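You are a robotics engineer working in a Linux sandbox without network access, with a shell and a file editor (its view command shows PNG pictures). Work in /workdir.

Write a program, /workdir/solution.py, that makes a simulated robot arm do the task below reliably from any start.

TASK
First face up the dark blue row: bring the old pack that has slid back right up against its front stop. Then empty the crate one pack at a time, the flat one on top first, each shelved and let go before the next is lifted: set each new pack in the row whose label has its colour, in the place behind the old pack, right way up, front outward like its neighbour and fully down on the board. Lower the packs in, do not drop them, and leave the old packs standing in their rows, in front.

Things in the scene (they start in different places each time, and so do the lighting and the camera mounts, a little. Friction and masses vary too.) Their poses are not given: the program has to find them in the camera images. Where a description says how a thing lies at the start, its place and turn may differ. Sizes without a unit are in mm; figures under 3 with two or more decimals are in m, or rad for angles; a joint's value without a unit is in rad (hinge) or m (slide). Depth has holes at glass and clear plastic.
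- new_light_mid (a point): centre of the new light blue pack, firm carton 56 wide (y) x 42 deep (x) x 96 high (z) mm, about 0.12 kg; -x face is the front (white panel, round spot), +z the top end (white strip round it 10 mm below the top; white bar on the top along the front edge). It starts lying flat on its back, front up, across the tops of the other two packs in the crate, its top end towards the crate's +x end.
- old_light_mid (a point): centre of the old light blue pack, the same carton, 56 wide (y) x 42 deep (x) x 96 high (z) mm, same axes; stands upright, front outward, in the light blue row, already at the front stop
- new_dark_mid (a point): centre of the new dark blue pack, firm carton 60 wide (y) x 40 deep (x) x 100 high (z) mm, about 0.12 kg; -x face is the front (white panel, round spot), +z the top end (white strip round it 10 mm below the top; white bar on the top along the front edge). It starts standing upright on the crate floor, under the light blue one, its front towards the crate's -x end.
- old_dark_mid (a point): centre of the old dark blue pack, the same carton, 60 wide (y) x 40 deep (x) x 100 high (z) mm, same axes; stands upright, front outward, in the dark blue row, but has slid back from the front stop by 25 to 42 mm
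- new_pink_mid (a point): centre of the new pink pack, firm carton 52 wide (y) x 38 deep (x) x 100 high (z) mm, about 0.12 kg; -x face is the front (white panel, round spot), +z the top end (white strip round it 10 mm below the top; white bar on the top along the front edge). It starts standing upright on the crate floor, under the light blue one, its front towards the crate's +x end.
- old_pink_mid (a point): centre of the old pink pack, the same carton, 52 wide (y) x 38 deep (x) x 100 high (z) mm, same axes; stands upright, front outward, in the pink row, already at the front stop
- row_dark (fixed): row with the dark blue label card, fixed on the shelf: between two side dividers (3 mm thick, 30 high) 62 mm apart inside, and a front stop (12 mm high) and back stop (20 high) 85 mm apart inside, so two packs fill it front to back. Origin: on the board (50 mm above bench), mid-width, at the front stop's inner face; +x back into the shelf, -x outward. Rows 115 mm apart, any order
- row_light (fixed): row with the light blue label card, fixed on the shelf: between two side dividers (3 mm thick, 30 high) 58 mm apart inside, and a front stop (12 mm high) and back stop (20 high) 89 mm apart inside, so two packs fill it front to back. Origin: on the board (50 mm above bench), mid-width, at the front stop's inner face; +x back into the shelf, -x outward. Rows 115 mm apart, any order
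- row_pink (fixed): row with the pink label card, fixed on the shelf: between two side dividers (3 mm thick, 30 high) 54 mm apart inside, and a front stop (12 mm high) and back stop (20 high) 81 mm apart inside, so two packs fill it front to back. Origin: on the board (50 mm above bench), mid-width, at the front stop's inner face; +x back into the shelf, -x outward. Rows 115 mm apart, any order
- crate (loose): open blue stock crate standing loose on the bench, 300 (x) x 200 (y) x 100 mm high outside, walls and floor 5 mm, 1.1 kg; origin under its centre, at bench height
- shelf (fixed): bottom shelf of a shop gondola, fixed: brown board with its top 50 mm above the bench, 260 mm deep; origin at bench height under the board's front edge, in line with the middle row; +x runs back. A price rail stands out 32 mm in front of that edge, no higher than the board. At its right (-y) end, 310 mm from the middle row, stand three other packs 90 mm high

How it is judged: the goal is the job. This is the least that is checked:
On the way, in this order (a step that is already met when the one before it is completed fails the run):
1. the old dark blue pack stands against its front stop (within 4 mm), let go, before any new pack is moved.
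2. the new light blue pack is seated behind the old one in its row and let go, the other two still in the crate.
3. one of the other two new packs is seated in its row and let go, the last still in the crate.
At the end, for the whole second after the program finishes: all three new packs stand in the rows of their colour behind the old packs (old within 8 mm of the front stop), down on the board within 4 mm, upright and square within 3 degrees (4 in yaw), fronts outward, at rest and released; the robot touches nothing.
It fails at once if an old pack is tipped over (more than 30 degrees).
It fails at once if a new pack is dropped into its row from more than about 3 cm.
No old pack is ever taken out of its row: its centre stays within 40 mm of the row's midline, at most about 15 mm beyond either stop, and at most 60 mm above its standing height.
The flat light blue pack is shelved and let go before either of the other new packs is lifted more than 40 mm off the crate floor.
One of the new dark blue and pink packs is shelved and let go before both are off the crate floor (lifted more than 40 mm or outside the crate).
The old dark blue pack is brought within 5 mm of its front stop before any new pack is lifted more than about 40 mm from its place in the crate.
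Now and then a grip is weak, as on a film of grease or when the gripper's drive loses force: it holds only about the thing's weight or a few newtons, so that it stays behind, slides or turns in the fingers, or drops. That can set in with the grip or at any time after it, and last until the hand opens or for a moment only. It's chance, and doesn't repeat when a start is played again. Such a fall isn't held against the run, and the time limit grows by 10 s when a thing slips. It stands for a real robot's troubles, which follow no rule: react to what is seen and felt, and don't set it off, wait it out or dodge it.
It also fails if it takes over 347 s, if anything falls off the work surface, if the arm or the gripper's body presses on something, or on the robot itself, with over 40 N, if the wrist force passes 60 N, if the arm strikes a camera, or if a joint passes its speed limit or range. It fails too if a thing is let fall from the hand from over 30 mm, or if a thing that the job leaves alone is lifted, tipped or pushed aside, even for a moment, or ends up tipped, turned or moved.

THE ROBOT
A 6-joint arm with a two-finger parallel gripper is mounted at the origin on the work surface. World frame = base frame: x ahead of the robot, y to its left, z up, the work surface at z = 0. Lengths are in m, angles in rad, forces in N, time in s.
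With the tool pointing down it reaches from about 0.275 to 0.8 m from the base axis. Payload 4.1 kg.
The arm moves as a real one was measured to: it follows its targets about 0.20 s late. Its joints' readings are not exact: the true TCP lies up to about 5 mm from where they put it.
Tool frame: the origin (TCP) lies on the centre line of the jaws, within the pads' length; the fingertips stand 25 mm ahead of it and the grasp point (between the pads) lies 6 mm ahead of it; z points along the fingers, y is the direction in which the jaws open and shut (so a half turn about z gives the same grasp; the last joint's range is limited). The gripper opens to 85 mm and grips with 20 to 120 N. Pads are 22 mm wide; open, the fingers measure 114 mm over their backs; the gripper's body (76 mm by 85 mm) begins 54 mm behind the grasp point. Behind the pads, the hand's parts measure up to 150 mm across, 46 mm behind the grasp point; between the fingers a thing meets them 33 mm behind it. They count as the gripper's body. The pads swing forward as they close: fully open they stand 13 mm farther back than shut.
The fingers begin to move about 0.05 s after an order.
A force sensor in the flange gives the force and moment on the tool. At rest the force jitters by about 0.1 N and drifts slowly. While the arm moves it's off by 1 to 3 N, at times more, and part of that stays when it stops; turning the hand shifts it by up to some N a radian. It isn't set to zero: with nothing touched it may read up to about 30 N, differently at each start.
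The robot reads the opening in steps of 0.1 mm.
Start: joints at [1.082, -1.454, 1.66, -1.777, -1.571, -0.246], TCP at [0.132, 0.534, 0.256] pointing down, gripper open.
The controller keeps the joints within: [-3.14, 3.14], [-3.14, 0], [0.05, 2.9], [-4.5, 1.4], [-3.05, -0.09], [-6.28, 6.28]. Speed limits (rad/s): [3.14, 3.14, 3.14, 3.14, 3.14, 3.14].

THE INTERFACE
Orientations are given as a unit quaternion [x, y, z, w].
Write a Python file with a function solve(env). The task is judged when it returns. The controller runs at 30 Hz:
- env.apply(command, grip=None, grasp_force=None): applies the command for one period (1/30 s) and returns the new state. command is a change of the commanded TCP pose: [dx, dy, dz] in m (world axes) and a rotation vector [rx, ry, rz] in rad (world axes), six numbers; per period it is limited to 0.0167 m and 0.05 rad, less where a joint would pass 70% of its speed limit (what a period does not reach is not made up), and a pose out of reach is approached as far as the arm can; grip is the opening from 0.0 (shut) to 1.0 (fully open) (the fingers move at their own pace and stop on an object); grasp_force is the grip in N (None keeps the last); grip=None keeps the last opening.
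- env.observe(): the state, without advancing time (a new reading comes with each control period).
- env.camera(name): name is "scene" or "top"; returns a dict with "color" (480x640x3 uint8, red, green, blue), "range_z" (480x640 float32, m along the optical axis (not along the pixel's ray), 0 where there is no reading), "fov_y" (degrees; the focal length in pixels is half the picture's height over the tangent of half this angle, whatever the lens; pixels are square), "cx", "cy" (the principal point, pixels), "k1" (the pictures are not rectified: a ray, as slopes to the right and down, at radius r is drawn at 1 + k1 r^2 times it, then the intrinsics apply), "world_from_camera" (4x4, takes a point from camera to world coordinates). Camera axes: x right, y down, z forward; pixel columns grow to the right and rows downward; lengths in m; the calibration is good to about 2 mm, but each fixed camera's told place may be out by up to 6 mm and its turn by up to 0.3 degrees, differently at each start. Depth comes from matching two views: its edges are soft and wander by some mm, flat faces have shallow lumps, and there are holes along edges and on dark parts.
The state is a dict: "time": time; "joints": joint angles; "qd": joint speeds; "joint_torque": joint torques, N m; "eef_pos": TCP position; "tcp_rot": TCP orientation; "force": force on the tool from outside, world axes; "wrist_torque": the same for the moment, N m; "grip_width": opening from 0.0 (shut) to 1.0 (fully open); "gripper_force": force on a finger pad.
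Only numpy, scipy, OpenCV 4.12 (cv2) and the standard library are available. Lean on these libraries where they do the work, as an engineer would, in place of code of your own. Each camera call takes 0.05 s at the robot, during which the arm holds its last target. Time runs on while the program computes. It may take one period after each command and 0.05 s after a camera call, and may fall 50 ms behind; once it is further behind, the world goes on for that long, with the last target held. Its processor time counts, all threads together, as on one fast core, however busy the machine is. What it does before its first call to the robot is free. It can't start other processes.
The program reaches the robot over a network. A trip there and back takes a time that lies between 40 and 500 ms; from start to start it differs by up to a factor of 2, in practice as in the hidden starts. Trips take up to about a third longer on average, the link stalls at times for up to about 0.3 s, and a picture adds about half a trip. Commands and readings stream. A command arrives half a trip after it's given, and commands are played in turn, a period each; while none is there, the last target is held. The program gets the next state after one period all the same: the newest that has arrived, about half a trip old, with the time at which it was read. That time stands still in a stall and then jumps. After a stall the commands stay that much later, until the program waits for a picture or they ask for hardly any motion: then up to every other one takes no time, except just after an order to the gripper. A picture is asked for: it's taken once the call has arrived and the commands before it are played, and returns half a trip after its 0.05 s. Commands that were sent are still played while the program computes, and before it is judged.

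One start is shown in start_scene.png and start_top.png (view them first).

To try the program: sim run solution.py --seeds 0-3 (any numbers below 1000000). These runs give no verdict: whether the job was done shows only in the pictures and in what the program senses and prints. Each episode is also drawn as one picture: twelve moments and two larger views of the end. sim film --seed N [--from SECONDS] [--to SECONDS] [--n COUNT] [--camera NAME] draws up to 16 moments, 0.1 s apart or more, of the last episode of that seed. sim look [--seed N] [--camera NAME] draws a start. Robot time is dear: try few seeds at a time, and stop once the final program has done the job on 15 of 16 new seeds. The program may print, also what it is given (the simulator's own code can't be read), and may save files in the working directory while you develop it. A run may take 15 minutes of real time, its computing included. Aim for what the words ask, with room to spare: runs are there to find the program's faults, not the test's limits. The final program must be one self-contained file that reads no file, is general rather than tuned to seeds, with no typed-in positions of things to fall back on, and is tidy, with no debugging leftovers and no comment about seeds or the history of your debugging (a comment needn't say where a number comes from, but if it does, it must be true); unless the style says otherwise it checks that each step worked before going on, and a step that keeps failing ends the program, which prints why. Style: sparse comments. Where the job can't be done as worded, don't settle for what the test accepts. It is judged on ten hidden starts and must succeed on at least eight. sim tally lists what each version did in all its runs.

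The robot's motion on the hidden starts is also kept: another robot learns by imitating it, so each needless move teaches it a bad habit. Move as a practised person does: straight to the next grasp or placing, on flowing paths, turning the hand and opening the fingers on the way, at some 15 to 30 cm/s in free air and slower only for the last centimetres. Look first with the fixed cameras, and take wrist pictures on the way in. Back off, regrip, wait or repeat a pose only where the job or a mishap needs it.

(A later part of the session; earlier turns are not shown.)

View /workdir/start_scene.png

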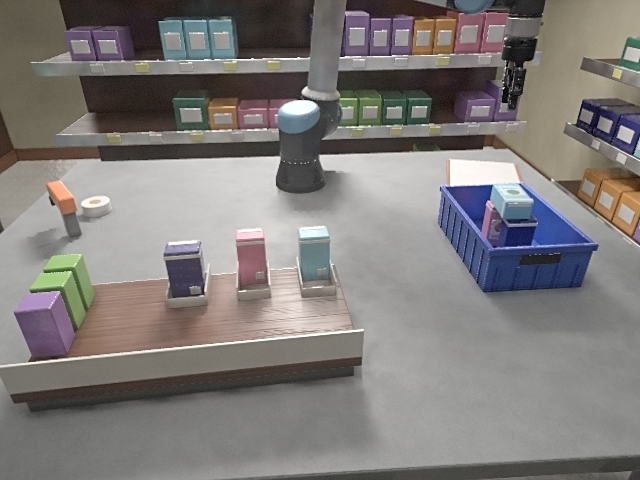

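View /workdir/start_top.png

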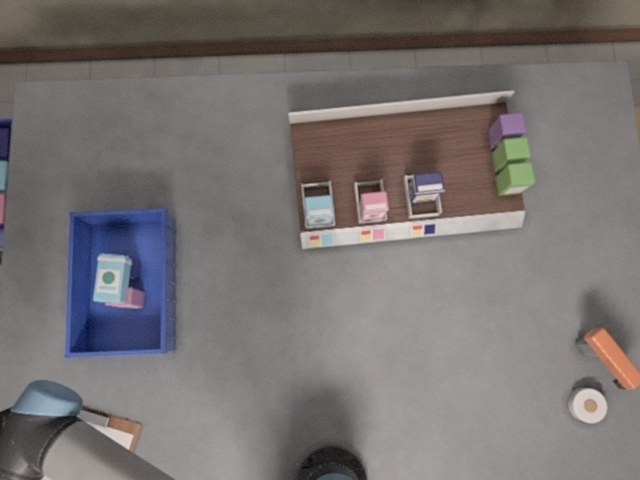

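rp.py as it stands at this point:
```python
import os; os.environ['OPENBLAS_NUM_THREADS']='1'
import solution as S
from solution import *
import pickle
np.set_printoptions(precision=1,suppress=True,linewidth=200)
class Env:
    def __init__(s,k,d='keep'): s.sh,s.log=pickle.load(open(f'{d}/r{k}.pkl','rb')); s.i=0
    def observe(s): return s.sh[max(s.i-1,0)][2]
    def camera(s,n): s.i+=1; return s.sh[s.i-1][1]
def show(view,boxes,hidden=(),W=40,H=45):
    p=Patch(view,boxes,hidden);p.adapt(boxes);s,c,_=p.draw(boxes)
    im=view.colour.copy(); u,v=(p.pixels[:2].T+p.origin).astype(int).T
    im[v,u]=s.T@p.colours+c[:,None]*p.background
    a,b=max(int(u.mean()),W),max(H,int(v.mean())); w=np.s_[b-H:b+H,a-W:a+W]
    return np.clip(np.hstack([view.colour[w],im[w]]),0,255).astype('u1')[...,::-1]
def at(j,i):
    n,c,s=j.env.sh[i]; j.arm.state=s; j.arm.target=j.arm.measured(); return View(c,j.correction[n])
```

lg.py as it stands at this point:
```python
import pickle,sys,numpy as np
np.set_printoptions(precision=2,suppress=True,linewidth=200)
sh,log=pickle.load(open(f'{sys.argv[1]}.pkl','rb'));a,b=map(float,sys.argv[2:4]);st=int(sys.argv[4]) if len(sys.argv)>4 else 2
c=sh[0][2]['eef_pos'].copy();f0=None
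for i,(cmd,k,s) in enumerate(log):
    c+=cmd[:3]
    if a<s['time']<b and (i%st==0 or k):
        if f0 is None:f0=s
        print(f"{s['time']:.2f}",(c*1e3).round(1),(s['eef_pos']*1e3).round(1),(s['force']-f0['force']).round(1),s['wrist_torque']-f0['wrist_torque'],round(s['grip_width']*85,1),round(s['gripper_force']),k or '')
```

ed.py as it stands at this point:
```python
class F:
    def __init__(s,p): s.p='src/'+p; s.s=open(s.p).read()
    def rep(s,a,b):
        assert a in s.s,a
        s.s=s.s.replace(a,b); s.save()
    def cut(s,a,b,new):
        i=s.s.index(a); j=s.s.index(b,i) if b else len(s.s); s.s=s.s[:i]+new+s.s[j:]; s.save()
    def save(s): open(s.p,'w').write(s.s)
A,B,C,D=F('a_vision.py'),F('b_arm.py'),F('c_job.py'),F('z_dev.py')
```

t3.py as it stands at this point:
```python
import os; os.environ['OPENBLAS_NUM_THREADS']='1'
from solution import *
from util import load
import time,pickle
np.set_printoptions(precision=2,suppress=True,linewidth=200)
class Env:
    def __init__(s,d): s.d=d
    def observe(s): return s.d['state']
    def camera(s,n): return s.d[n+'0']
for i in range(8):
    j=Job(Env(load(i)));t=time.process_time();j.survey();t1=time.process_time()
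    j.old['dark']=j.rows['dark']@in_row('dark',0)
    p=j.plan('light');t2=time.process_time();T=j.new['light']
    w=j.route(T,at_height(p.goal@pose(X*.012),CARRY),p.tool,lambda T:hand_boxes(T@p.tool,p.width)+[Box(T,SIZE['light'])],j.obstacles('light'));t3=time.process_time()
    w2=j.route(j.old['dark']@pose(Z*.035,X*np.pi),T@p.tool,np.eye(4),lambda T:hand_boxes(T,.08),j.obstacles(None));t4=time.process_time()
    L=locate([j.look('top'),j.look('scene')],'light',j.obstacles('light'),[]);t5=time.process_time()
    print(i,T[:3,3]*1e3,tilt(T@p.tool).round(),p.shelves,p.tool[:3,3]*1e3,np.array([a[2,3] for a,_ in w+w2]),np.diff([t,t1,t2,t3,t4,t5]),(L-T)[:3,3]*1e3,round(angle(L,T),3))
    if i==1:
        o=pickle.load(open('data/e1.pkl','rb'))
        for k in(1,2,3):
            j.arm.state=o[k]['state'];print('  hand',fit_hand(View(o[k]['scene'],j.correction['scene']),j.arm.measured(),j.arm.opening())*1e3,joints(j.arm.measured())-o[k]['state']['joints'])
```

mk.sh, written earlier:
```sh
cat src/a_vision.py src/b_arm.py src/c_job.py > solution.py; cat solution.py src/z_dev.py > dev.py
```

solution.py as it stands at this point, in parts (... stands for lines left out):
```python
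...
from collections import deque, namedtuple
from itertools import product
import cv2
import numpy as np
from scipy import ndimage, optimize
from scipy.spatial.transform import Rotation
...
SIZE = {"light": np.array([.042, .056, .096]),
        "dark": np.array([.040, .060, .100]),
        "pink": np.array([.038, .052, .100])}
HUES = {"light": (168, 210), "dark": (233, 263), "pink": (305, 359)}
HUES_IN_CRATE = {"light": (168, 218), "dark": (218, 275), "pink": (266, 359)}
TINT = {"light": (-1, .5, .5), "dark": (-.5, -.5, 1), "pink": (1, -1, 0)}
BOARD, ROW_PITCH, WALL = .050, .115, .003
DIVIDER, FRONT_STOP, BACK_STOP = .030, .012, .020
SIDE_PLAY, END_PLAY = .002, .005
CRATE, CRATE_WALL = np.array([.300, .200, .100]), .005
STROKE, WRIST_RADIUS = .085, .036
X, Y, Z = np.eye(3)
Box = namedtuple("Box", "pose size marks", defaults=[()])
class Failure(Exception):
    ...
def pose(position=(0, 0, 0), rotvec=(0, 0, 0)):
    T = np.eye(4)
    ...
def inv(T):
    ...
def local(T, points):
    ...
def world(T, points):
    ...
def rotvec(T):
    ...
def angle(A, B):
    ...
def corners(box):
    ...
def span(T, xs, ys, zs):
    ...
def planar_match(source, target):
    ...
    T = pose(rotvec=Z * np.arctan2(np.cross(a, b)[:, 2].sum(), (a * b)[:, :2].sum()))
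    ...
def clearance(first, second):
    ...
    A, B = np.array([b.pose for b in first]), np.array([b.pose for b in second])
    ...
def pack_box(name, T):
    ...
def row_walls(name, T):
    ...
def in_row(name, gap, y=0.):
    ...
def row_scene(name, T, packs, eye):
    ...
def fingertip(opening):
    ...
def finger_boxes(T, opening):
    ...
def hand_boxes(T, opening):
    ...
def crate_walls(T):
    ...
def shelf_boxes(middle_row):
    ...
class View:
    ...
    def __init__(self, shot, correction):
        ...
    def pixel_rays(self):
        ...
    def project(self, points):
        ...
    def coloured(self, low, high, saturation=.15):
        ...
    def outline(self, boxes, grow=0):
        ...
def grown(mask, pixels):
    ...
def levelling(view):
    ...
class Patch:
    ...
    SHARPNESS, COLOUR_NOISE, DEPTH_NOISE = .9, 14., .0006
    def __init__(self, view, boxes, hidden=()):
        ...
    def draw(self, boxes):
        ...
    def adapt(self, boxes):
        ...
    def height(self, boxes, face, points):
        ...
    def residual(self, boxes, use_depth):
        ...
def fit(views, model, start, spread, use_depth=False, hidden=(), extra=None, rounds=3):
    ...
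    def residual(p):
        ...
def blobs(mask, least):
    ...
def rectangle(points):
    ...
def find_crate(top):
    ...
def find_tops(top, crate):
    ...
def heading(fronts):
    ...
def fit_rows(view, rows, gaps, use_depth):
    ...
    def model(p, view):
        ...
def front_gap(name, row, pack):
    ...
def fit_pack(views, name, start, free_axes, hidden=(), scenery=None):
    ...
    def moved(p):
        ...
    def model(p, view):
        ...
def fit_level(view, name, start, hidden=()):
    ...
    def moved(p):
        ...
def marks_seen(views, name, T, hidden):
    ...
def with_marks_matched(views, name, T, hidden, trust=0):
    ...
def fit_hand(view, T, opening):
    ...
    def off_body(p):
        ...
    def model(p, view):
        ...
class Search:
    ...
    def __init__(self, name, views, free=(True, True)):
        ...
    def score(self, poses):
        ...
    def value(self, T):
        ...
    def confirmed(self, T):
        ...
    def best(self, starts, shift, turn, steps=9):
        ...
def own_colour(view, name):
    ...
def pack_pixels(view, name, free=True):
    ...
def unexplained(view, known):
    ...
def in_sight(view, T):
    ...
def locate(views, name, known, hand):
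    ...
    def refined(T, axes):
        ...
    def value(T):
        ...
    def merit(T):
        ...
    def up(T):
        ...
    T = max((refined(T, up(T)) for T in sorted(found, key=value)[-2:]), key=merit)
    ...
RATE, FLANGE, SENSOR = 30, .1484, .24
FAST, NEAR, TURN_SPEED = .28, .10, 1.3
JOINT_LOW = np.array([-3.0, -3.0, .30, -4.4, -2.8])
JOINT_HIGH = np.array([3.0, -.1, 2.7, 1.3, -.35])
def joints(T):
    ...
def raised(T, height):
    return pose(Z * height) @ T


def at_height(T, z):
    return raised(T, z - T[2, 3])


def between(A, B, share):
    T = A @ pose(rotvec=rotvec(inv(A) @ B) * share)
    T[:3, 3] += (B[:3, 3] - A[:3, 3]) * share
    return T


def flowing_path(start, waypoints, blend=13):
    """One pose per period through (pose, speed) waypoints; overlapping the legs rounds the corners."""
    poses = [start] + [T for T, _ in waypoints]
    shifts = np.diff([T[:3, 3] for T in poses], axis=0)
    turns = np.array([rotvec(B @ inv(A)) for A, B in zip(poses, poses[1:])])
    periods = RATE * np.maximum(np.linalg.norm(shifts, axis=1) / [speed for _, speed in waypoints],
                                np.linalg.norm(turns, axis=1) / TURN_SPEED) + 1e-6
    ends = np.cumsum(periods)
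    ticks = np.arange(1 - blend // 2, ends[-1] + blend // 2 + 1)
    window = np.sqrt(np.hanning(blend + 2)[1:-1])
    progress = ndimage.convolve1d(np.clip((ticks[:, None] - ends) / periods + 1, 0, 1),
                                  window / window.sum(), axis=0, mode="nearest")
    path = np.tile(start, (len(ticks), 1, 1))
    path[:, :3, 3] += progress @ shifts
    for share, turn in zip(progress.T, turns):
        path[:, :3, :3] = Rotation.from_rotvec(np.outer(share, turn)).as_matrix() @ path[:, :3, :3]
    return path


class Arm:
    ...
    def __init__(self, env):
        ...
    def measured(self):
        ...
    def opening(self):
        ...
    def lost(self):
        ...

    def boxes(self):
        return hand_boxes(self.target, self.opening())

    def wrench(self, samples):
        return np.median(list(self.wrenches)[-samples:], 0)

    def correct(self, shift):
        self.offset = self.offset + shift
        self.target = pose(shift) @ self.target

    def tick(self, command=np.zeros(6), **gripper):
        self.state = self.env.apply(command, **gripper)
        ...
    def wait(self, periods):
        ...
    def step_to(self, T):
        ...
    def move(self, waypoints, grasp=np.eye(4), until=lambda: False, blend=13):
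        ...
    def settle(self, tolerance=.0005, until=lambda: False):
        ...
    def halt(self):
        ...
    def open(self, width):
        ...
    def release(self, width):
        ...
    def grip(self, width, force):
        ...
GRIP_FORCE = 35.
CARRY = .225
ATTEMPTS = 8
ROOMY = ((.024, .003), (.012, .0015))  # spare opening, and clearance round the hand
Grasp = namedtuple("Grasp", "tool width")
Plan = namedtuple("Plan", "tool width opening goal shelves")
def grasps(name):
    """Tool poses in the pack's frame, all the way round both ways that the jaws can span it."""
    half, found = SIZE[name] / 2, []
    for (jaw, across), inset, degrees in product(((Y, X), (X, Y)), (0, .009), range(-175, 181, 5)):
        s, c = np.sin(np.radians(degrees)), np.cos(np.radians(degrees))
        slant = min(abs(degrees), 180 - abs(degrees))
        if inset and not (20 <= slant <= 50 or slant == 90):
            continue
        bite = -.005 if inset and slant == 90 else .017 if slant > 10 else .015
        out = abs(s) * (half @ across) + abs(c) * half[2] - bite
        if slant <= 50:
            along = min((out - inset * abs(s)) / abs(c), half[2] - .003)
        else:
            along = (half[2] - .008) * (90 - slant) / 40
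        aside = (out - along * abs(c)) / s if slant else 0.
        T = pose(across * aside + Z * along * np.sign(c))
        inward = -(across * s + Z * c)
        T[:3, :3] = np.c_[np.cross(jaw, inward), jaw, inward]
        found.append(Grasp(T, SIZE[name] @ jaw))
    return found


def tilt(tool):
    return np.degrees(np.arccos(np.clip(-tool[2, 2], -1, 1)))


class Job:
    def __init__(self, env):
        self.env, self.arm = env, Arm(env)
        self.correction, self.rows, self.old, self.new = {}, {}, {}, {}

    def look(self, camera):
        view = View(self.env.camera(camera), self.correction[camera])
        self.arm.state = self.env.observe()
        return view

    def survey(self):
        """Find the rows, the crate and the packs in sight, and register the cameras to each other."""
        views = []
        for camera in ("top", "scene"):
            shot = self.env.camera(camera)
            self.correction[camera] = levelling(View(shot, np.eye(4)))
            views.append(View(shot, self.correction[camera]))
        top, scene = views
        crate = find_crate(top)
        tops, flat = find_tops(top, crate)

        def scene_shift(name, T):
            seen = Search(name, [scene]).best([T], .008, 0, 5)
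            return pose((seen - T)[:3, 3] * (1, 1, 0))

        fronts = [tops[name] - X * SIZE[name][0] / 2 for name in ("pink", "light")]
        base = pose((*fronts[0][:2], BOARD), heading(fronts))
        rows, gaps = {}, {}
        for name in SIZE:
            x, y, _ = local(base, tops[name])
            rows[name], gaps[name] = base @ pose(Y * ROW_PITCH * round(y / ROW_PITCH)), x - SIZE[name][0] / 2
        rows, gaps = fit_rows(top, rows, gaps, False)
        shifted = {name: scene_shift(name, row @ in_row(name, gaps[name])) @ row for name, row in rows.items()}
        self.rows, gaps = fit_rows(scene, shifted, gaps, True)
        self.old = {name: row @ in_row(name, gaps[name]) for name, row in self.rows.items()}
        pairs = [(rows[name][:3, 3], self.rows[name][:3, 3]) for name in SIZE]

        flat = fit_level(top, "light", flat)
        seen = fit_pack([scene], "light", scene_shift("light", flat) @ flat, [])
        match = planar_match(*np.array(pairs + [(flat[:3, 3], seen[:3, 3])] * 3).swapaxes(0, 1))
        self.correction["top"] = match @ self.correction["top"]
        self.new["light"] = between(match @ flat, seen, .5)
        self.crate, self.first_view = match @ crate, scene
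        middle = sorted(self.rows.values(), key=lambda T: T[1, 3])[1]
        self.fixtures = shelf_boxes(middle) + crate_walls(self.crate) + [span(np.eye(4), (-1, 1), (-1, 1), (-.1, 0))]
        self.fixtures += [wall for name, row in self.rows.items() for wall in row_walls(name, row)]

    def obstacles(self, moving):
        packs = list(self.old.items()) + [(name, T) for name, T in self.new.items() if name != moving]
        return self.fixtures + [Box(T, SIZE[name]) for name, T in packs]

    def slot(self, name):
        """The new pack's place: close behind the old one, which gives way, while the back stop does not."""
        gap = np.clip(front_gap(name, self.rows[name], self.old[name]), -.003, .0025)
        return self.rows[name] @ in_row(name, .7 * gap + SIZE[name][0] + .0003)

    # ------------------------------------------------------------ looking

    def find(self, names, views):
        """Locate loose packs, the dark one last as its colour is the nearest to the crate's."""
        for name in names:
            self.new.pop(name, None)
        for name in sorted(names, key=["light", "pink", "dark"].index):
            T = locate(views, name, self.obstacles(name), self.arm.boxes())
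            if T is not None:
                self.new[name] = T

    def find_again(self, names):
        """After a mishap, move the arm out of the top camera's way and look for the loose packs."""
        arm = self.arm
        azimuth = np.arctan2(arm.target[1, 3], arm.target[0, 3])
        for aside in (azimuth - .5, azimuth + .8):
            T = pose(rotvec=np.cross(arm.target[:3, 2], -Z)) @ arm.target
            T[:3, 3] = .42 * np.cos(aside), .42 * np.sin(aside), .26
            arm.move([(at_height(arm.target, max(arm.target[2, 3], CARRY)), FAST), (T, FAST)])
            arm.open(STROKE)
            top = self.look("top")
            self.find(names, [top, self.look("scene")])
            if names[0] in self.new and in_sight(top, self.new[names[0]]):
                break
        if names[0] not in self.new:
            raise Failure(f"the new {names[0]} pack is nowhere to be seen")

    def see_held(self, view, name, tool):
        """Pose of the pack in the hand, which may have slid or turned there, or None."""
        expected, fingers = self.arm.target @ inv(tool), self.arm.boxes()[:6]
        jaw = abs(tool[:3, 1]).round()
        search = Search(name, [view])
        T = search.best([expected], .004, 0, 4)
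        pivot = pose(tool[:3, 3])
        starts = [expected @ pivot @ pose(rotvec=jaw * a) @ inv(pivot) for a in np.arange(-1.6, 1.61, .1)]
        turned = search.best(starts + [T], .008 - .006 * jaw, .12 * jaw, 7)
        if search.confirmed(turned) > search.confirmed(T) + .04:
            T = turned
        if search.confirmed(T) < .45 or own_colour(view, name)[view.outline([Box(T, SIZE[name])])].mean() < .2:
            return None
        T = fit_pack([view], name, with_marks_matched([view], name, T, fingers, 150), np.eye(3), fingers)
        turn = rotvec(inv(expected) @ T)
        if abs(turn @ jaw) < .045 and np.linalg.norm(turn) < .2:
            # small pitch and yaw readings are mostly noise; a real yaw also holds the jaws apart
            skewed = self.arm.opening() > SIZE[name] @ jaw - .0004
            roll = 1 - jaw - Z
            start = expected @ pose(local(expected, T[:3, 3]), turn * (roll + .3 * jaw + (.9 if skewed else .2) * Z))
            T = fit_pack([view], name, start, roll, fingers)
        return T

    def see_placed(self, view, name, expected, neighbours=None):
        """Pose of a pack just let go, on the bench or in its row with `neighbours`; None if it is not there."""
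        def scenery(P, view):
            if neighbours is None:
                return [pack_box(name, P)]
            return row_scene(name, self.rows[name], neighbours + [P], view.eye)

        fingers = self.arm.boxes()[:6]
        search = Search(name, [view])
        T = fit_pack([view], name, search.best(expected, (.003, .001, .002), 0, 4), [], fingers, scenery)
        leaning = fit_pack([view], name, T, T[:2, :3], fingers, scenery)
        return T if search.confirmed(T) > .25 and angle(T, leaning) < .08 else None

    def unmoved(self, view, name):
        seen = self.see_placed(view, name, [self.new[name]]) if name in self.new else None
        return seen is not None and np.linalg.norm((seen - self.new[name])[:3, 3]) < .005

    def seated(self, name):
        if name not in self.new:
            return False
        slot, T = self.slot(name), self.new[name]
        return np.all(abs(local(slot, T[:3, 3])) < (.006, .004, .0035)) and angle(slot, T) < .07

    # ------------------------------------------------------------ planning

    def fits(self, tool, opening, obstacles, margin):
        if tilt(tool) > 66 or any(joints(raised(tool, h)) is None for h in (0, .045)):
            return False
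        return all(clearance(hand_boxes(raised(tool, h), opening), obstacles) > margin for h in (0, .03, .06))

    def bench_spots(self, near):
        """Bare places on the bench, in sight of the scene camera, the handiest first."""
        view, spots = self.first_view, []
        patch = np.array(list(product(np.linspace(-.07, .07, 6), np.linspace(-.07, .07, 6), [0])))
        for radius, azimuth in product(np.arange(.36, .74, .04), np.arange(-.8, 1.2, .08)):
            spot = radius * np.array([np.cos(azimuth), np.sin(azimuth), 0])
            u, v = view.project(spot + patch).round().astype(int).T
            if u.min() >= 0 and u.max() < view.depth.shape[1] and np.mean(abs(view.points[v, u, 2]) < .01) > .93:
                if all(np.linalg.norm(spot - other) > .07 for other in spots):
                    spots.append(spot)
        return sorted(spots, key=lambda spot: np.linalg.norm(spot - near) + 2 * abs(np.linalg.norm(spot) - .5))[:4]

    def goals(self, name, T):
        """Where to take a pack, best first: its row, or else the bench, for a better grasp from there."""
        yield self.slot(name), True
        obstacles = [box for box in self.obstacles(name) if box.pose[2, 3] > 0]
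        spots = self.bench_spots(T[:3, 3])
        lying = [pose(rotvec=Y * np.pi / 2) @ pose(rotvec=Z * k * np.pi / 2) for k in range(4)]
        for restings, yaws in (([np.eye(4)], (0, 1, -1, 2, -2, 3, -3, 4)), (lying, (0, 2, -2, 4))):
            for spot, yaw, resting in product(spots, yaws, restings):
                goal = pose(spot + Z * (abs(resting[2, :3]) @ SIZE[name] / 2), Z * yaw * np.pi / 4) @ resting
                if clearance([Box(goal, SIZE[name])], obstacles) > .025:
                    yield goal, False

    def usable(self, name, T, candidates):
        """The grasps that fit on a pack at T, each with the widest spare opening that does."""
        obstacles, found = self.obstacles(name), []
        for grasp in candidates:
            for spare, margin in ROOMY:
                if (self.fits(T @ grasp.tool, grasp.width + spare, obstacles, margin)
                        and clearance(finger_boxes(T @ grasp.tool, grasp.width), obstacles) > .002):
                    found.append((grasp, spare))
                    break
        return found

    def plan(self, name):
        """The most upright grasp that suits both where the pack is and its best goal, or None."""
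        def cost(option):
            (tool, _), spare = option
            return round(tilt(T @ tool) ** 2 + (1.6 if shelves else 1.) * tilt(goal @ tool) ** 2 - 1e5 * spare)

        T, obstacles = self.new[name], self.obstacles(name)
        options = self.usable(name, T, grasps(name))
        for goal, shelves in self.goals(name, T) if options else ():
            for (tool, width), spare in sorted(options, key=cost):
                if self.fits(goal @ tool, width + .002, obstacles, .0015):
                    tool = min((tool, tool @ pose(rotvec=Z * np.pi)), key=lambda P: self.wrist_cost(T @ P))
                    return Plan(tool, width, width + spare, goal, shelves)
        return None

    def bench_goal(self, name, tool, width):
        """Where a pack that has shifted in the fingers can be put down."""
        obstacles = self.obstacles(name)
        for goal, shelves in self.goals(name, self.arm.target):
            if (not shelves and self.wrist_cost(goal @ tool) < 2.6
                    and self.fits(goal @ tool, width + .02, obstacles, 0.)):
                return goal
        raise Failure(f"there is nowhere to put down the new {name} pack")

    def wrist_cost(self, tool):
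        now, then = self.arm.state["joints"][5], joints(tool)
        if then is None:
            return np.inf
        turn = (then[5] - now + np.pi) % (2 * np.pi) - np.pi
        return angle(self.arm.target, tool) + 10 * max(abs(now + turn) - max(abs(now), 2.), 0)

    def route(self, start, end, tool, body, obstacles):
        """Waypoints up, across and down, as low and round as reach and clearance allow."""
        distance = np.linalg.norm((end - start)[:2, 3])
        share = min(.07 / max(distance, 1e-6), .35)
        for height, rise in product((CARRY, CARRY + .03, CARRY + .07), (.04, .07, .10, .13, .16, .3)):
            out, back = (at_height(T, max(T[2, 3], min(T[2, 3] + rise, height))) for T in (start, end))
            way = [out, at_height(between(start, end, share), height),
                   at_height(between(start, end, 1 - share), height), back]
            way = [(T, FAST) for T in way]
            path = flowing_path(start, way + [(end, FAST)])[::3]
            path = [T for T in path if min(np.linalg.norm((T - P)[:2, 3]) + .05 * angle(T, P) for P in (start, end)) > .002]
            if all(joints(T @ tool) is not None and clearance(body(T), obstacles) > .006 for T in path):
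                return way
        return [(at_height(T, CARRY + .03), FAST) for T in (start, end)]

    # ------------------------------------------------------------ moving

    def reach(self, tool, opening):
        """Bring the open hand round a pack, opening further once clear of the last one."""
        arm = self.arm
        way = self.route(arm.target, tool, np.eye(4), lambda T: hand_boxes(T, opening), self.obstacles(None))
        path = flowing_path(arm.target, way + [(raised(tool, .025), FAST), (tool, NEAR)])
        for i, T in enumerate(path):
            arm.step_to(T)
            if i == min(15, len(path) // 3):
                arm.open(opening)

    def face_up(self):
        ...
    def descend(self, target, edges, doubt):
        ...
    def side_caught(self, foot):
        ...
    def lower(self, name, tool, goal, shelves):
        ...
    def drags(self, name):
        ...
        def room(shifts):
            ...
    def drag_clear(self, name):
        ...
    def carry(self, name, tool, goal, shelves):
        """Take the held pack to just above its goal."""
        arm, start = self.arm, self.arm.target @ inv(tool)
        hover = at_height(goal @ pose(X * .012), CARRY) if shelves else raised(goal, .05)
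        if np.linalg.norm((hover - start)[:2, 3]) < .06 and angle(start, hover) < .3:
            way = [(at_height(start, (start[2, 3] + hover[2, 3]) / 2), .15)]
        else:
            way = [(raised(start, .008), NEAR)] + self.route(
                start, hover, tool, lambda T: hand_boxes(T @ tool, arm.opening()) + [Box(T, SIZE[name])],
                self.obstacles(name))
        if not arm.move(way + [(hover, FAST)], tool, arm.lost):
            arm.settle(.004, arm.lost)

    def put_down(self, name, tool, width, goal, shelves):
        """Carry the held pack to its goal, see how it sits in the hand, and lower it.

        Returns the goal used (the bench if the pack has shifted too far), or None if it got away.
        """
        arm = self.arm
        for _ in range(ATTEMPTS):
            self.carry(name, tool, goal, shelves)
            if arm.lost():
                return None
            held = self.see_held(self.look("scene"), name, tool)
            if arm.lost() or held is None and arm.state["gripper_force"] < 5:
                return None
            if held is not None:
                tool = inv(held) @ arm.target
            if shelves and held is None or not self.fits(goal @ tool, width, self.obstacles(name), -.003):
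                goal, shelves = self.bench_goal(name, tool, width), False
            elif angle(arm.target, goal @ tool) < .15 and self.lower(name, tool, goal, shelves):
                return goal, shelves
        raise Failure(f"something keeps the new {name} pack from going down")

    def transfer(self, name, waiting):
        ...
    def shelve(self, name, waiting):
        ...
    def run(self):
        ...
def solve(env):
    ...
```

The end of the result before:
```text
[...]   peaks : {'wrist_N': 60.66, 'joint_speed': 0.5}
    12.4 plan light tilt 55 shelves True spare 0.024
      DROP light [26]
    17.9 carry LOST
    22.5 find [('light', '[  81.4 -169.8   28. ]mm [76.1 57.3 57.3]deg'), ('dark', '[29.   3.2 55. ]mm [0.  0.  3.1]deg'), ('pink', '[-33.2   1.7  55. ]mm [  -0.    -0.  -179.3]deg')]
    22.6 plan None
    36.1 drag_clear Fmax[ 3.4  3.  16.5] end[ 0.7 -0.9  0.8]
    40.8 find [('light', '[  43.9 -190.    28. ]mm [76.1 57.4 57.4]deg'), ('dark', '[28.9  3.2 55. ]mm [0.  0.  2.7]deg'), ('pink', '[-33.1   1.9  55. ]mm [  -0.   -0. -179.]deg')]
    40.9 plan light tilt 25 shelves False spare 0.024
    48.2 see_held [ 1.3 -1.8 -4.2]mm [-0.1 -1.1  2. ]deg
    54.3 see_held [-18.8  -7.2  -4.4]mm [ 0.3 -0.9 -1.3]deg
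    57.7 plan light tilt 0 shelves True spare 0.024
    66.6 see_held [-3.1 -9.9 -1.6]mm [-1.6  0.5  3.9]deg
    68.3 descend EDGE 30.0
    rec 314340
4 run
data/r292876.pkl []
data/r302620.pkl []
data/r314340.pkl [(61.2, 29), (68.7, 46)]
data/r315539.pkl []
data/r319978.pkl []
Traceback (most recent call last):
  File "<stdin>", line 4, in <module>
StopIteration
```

```bash
cd /workdir; cat > dv.py <<'E'
from rp import *
import sys
for k in sys.argv[1:]:
    e=Env(k,'data');s=e.sh[0][2];T=pose(s['eef_pos'],Rotation.from_quat(s['tcp_rot']).as_rotvec());ts=[x[2] for x in e.sh[2:]];bad=[]
    for c,kw,s in e.log:
        while ts and ts[0]['time']<=s['time']:
            x=ts.pop(0);print(round(x['time'],1),(x['eef_pos']-T[:3,3])*1e3,end='; ')
        T[:3,3]+=c[:3];T[:3,:3]=pose(rotvec=c[3:])[:3,:3]@T[:3,:3]
        if np.linalg.norm(c[:3])>.0166 or np.linalg.norm(c[3:])>.0499 or joints(T) is None: bad.append(round(s['time'],1))
    print('\n',k,sorted(set(bad)))
E
python3 dv.py 292876 314340; python3 lg.py data/r292876 51.5 54 4; python3 lg.py data/r314340 49.5 53.5 10|cut -c1-60; sim film --seed 16 --from 49.5 --to 53.37 --n 8; cp $(ls -t pics/part* | head -1) o.png
```

View /workdir/o.png

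```text
6.6 [-0. -0.  0.]; 11.2 [-0.  0.  0.]; 19.9 [1.  0.2 0. ]; 20.8 [-0.  0.  0.]; 30.4 [ 0.  -0.  -0.1]; 34.7 [-0.  0. -0.]; 42.0 [-0.   0.  -0.2]; 49.1 [-0. -0. -0.]; 
 292876 []
7.4 [-0. -0. -0.]; 12.2 [-0.  0. -0.]; 20.4 [0.6 0.3 0. ]; 21.2 [-0.  0. -0.]; 38.7 [ 0.2  0.5 -0.1]; 39.6 [-0. -0. -0.]; 48.1 [-0.   0.  -0.1]; 54.2 [-17.6  -6.8  -6.4]; 57.5 [-17.5  -6.8  -6.2]; 66.5 [-17.6  -6.8  -6.4]; 
 314340 [48.7, 48.8, 48.9, 49.0, 49.1, 49.2, 49.3, 49.4, 49.5, 49.6, 49.7, 49.8, 49.9, 50.0, 50.1, 50.2, 50.3]
51.62 [595.3 183.  223.5] [644.3 -12.7 223.6] [0. 0. 0.] [0. 0. 0.] 84.0 0 
51.80 [587.2 215.9 223.5] [633.2  32.5 223.6] [-3.2 -0.4  1.1] [-0.02  0.04  0.  ] 84.0 0 
51.86 [579.5 247.5 220. ] [629.6  46.9 223.6] [-1.8 -0.6  1.8] [-0.04  0.05  0.01] 84.0 0 
51.99 [572.8 274.7 204.9] [621.5  79.8 223.6] [-3.3  0.2 -0.1] [-0.04  0.08  0.01] 84.0 0 
52.15 [567.1 297.5 178.4] [611.9 118.8 223.6] [-3.4 -0.   0.1] [-0.09  0.12  0.02] 84.0 0 
52.33 [562.3 317.3 148.3] [600.7 164.  223.6] [-3.1 -0.5 -0.4] [-0.05  0.16  0.02] 84.0 0 
52.47 [559.3 329.5 121.5] [592.7 196.8 223.5] [-5.3 -1.  -1.9] [-0.06  0.2   0.02] 84.0 0 
52.56 [558.4 333.1 102.3] [587.2 219.1 222.6] [-5.3  0.4 -0.2] [-0.04  0.22  0.01] 84.0 0 
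52.62 [558.3 333.2  92.3] [583.9 232.7 220.7] [-3.2 -0.6  0.7] [-0.05  0.22  0.02] 84.0 0 
52.83 [558.3 333.2  88.8] [573.  276.1 198.9] [-4.3  1.  -0.2] [0.03 0.29 0.  ] 84.0 0 
52.99 [558.3 333.2  88.5] [568.1 296.6 175. ] [-6.5  2.1  0. ] [ 0.2   0.34 -0.01] 84.0 0 
53.13 [558.3 333.2  88.5] [568.  298.8 146.7] [-6.6  1.1 -0.3] [ 0.03  0.32 -0.02] 84.0 0 
49.51 [644.5 115.9 269.3] [640.7 114.3 171.3] [0. 0. 0.] [0.
49.77 [658.4 120.8 282.2] [638.2 113.3 205.4] [0.5 1.1 0.9] 
50.18 [676.9 127.  282.7] [628.  109.5 250.8] [-0.2  0.5 -0.
50.48 [698.1 132.9 275.6] [632.8 111.1 270.5] [-0.3  0.5 -0.
50.83 [705.  134.6 199.9] [649.8 116.7 276. ] [ 0.5  0.9 -0.
51.16 [705.  134.6 130.1] [668.1 122.4 275.5] [1.4 2.6 0.6] 
51.54 [705.  134.6 125.8] [687.  127.8 229.5] [1.  1.2 0.3] 
51.87 [705.  134.6 125.8] [687.9 127.9 149.4] [ 1.3  1.3 -0.
52.22 [705.  134.6 125.8] [687.4 127.8 120.7] [0.7 1.2 0.7] 
52.54 [705.  134.6 125.8] [687.4 127.8 119.4] [0.7 1.1 0.6] 
52.87 [705.  134.6 125.8] [687.4 127.8 119.4] [0.9 1.2 0.5] 
53.12 [705.  134.6 125.8] [687.4 127.8 119.4] [0.9 1.1 0.2] 
picture: /workdir/pics/part_1_16.png
```

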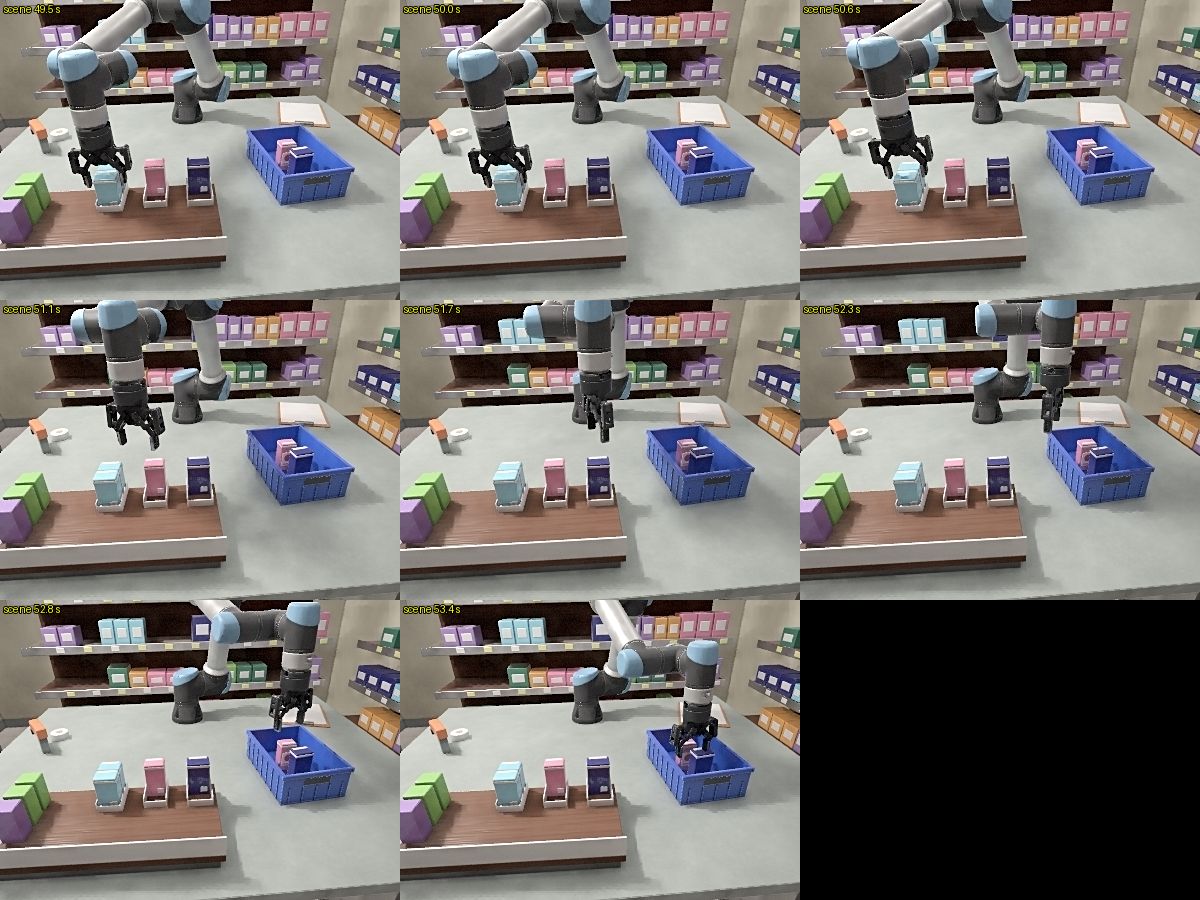

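```bash
cd /workdir; python3 - <<'E'
from rp import *
np.set_printoptions(precision=3)
e=Env(292876,'data')
for i,(c,k,s) in enumerate(e.log):
    if s['time']>52.7 or i%150==0: print(round(s['time'],2),s['joints'],s['qd'],s['eef_pos'])
E
```

```text
1.81 [ 1.082 -1.454  1.66  -1.777 -1.571 -0.246] [-0.001 -0.    -0.     0.001 -0.     0.001] [0.132 0.534 0.256]
7.66 [-0.182 -1.091  1.379 -1.859 -1.571 -0.155] [-0.01   0.036  0.139 -0.174 -0.001 -0.011] [0.685 0.01  0.18 ]
13.63 [ 0.178 -0.64   0.554 -0.672 -1.426  0.132] [ 0.265  0.705 -0.848  0.798  0.271  0.083] [0.582 0.277 0.209]
18.62 [-0.669 -1.481  1.77  -2.113 -1.388 -0.619] [-0.36  -0.4    0.307  0.413 -0.089 -0.397] [ 0.56  -0.214  0.263]
26.86 [-0.189 -1.106  1.847 -2.108 -1.183  1.069] [ 0.    -0.001 -0.001 -0.001  0.001 -0.001] [0.564 0.124 0.033]
32.73 [ 0.001 -0.431  0.602 -0.613 -1.561  3.13 ] [ 0.     0.003  0.003 -0.005 -0.002  0.   ] [0.591 0.137 0.077]
38.71 [ 0.007 -1.18   1.798 -2.189 -1.571  3.148] [ 0.    -0.001  0.001 -0.001 -0.     0.001] [0.581 0.138 0.081]
44.57 [-0.505 -0.965  1.237 -1.834 -1.546  2.665] [ 0.     0.004  0.013 -0.017  0.001 -0.   ] [ 0.696 -0.225  0.158]
50.86 [-0.465 -1.036  1.254 -1.785 -1.546  2.9  ] [ 0.184 -0.278  0.097  0.167 -0.     1.036] [ 0.687 -0.188  0.195]
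52.72 [ 0.201 -1.24   1.508 -1.845 -1.571  5.895] [ 0.348  0.156  0.052 -0.199 -0.003  1.431] [0.579 0.255 0.213]
52.83 [ 0.237 -1.22   1.518 -1.873 -1.571  6.043] [ 0.244  0.156  0.098 -0.243 -0.004  1.007] [0.573 0.276 0.199]
52.87 [ 0.245 -1.215  1.521 -1.881 -1.571  6.076] [ 0.229  0.164  0.11  -0.275 -0.004  0.969] [0.572 0.281 0.195]
52.9 [ 0.252 -1.209  1.525 -1.891 -1.571  6.109] [ 0.23   0.181  0.129 -0.311 -0.001  0.967] [0.571 0.285 0.19 ]
52.96 [ 0.265 -1.197  1.534 -1.911 -1.571  6.164] [ 0.188  0.204  0.179 -0.375  0.023  0.87 ] [0.569 0.293 0.181]
52.99 [ 0.27  -1.191  1.541 -1.924 -1.57   6.191] [ 0.117  0.199  0.22  -0.411  0.048  0.728] [0.568 0.297 0.175]
53.02 [ 0.273 -1.184  1.549 -1.938 -1.568  6.213] [ 0.045  0.195  0.257 -0.437  0.072  0.582] [0.568 0.299 0.169]
53.06 [ 0.273 -1.178  1.558 -1.953 -1.565  6.23 ] [-0.016  0.187  0.283 -0.454  0.087  0.453] [0.568 0.3   0.162]
53.09 [ 0.272 -1.172  1.568 -1.969 -1.562  6.243] [-0.055  0.183  0.294 -0.462  0.095  0.347] [0.568 0.3   0.155]
53.13 [ 0.269 -1.164  1.58  -1.988 -1.558  6.256] [-0.087  0.176  0.297 -0.458  0.097  0.241] [0.568 0.299 0.147]
```

```bash
cd /workdir; python3 - <<'E'
from ed import *
B.cut("def between(","def flowing_path",'''def between(A, B, share, long_way=False):
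    turn = rotvec(inv(A) @ B)
    if long_way:
        turn *= 1 - 2 * np.pi / np.linalg.norm(turn)
    T = A @ pose(rotvec=turn * share)
    T[:3, 3] += (B[:3, 3] - A[:3, 3]) * share
    return T


''')
B.rep("    def correct(",'''    def would_overwind(self, T):
        """Whether the shortest turn to a pose takes the last joint near its limit."""
        along = [joints(between(self.target, T, share)) for share in np.linspace(0, 1, 7)]
        return abs(np.unwrap([self.state["joints"][5]] + [q[5] for q in along if q is not None])[-1]) > 5.8

    def refresh(self):
        """Take a reading; at rest it also shows whether any command was cut short."""
        self.state = self.env.observe()
        if abs(self.state["qd"]).max() < .006 and abs(self.measured() - self.target).max() > .003:
            self.target = self.measured()

    def correct(''')
C.rep("        self.arm.state = self.env.observe()\n","        self.arm.refresh()\n")
C.cut("    def wrist_cost","    # ------------------------------------------------------------ moving",'''    def wrist_cost(self, tool):
        turn = angle(self.arm.target, tool)
        return 2 * np.pi - turn if self.arm.would_overwind(tool) else turn

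    def route(self, end, tool, body, obstacles):
        """Waypoints up, across and down, as round as reach and clearance allow."""
        start, long_way = self.arm.target @ inv(tool), self.arm.would_overwind(end @ tool)
        share = min(.07 / max(np.linalg.norm((end - start)[:2, 3]), 1e-6), .35)
        best, most = None, -.004
        for height, rise in product(CARRY + np.array([0, .03, .07, -.05, -.1]), (.04, .07, .10, .13, .16, .3)):
            out, back = (at_height(T, max(T[2, 3], min(T[2, 3] + rise, height))) for T in (start, end))
            across = [at_height(between(start, end, s, long_way), height) for s in (share, .5, 1 - share)]
            way = [(T, FAST) for T in (out, *across, back)]
            path = flowing_path(start, way + [(end, FAST)])[::3]
            if any(joints(T @ tool) is None for T in path):
                continue
            gap = min((clearance(body(T), obstacles) for T in path
                       if all(np.linalg.norm((T - P)[:2, 3]) + .05 * angle(T, P) > .002 for P in (start, end))),
                      default=1.)
            if gap > .006:
                return way
            if gap > most:
                best, most = way, gap
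        if best is None:
            raise Failure("there is no free way for the hand")
        return best

''')
C.rep("self.route(arm.target, tool,","self.route(tool,")
C.rep("                start, hover, tool, lambda","                hover, tool, lambda")
C.rep("obstacles, margin):\n        if tilt(tool) > 66 or any(joints(raised(tool, h)) is None for h in (0, .045)):","obstacles, margin, lift=.06, steepest=62):\n        if tilt(tool) > steepest or any(joints(raised(tool, h)) is None for h in (0, lift)):")
C.rep("self.obstacles(name), -.003):","self.obstacles(name), -.003, .03, 70):")
C.rep('''        found.append(Grasp(T, SIZE[name] @ jaw))''','''        for shift in (0, .025, -.025) if slant == 90 else (0,):
            found.append(Grasp(pose(Z * shift) @ T, SIZE[name] @ jaw))''')
E
sh mk.sh; python3 t3.py | grep -v hand | cut -c1-160; python3 - <<'E'
from rp import *
import time
for k in (315539,319978):
    e=Env(k,'data');j=Job(e);j.survey();j.old['dark']=j.rows['dark']@in_row('dark',0)
    j.find(list(SIZE),[at(j,-2),at(j,-1)]);t=time.time();T=j.new['light']
    print([(g.tool[:3,3]*1e3) for g in grasps('light') if tilt(T@g.tool)<3])
    print(np.array(next(j.drags('light'),[]))*1e3,time.time()-t)
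E
```

```text
[array([ 0., 11.,  0.]), array([ 0., 11., 25.]), array([  0.,  11., -25.]), array([ 0., 33.,  0.]), array([ 0., 33., 25.]), array([  0.,  33., -25.])]
[[ 4.1 29.7 -0. ]
 [33.8 25.6  0. ]] 0.97316575050354
[array([-4.,  0.,  0.]), array([-4.,  0., 25.]), array([ -4.,   0., -25.]), array([-26.,   0.,   0.]), array([-26.,   0.,  25.]), array([-26.,   0., -25.])]
[] 1.491628646850586
Traceback (most recent call last):
  File "/workdir/t3.py", line 14, in <module>
    w=j.route(T,at_height(p.goal@pose(X*.012),CARRY),p.tool,lambda T:hand_boxes(T@p.tool,p.width)+[Box(T,SIZE['light'])],j.obstacles('light'));t3=time.process_time()
TypeError: Job.route() takes 5 positional arguments but 6 were given
```

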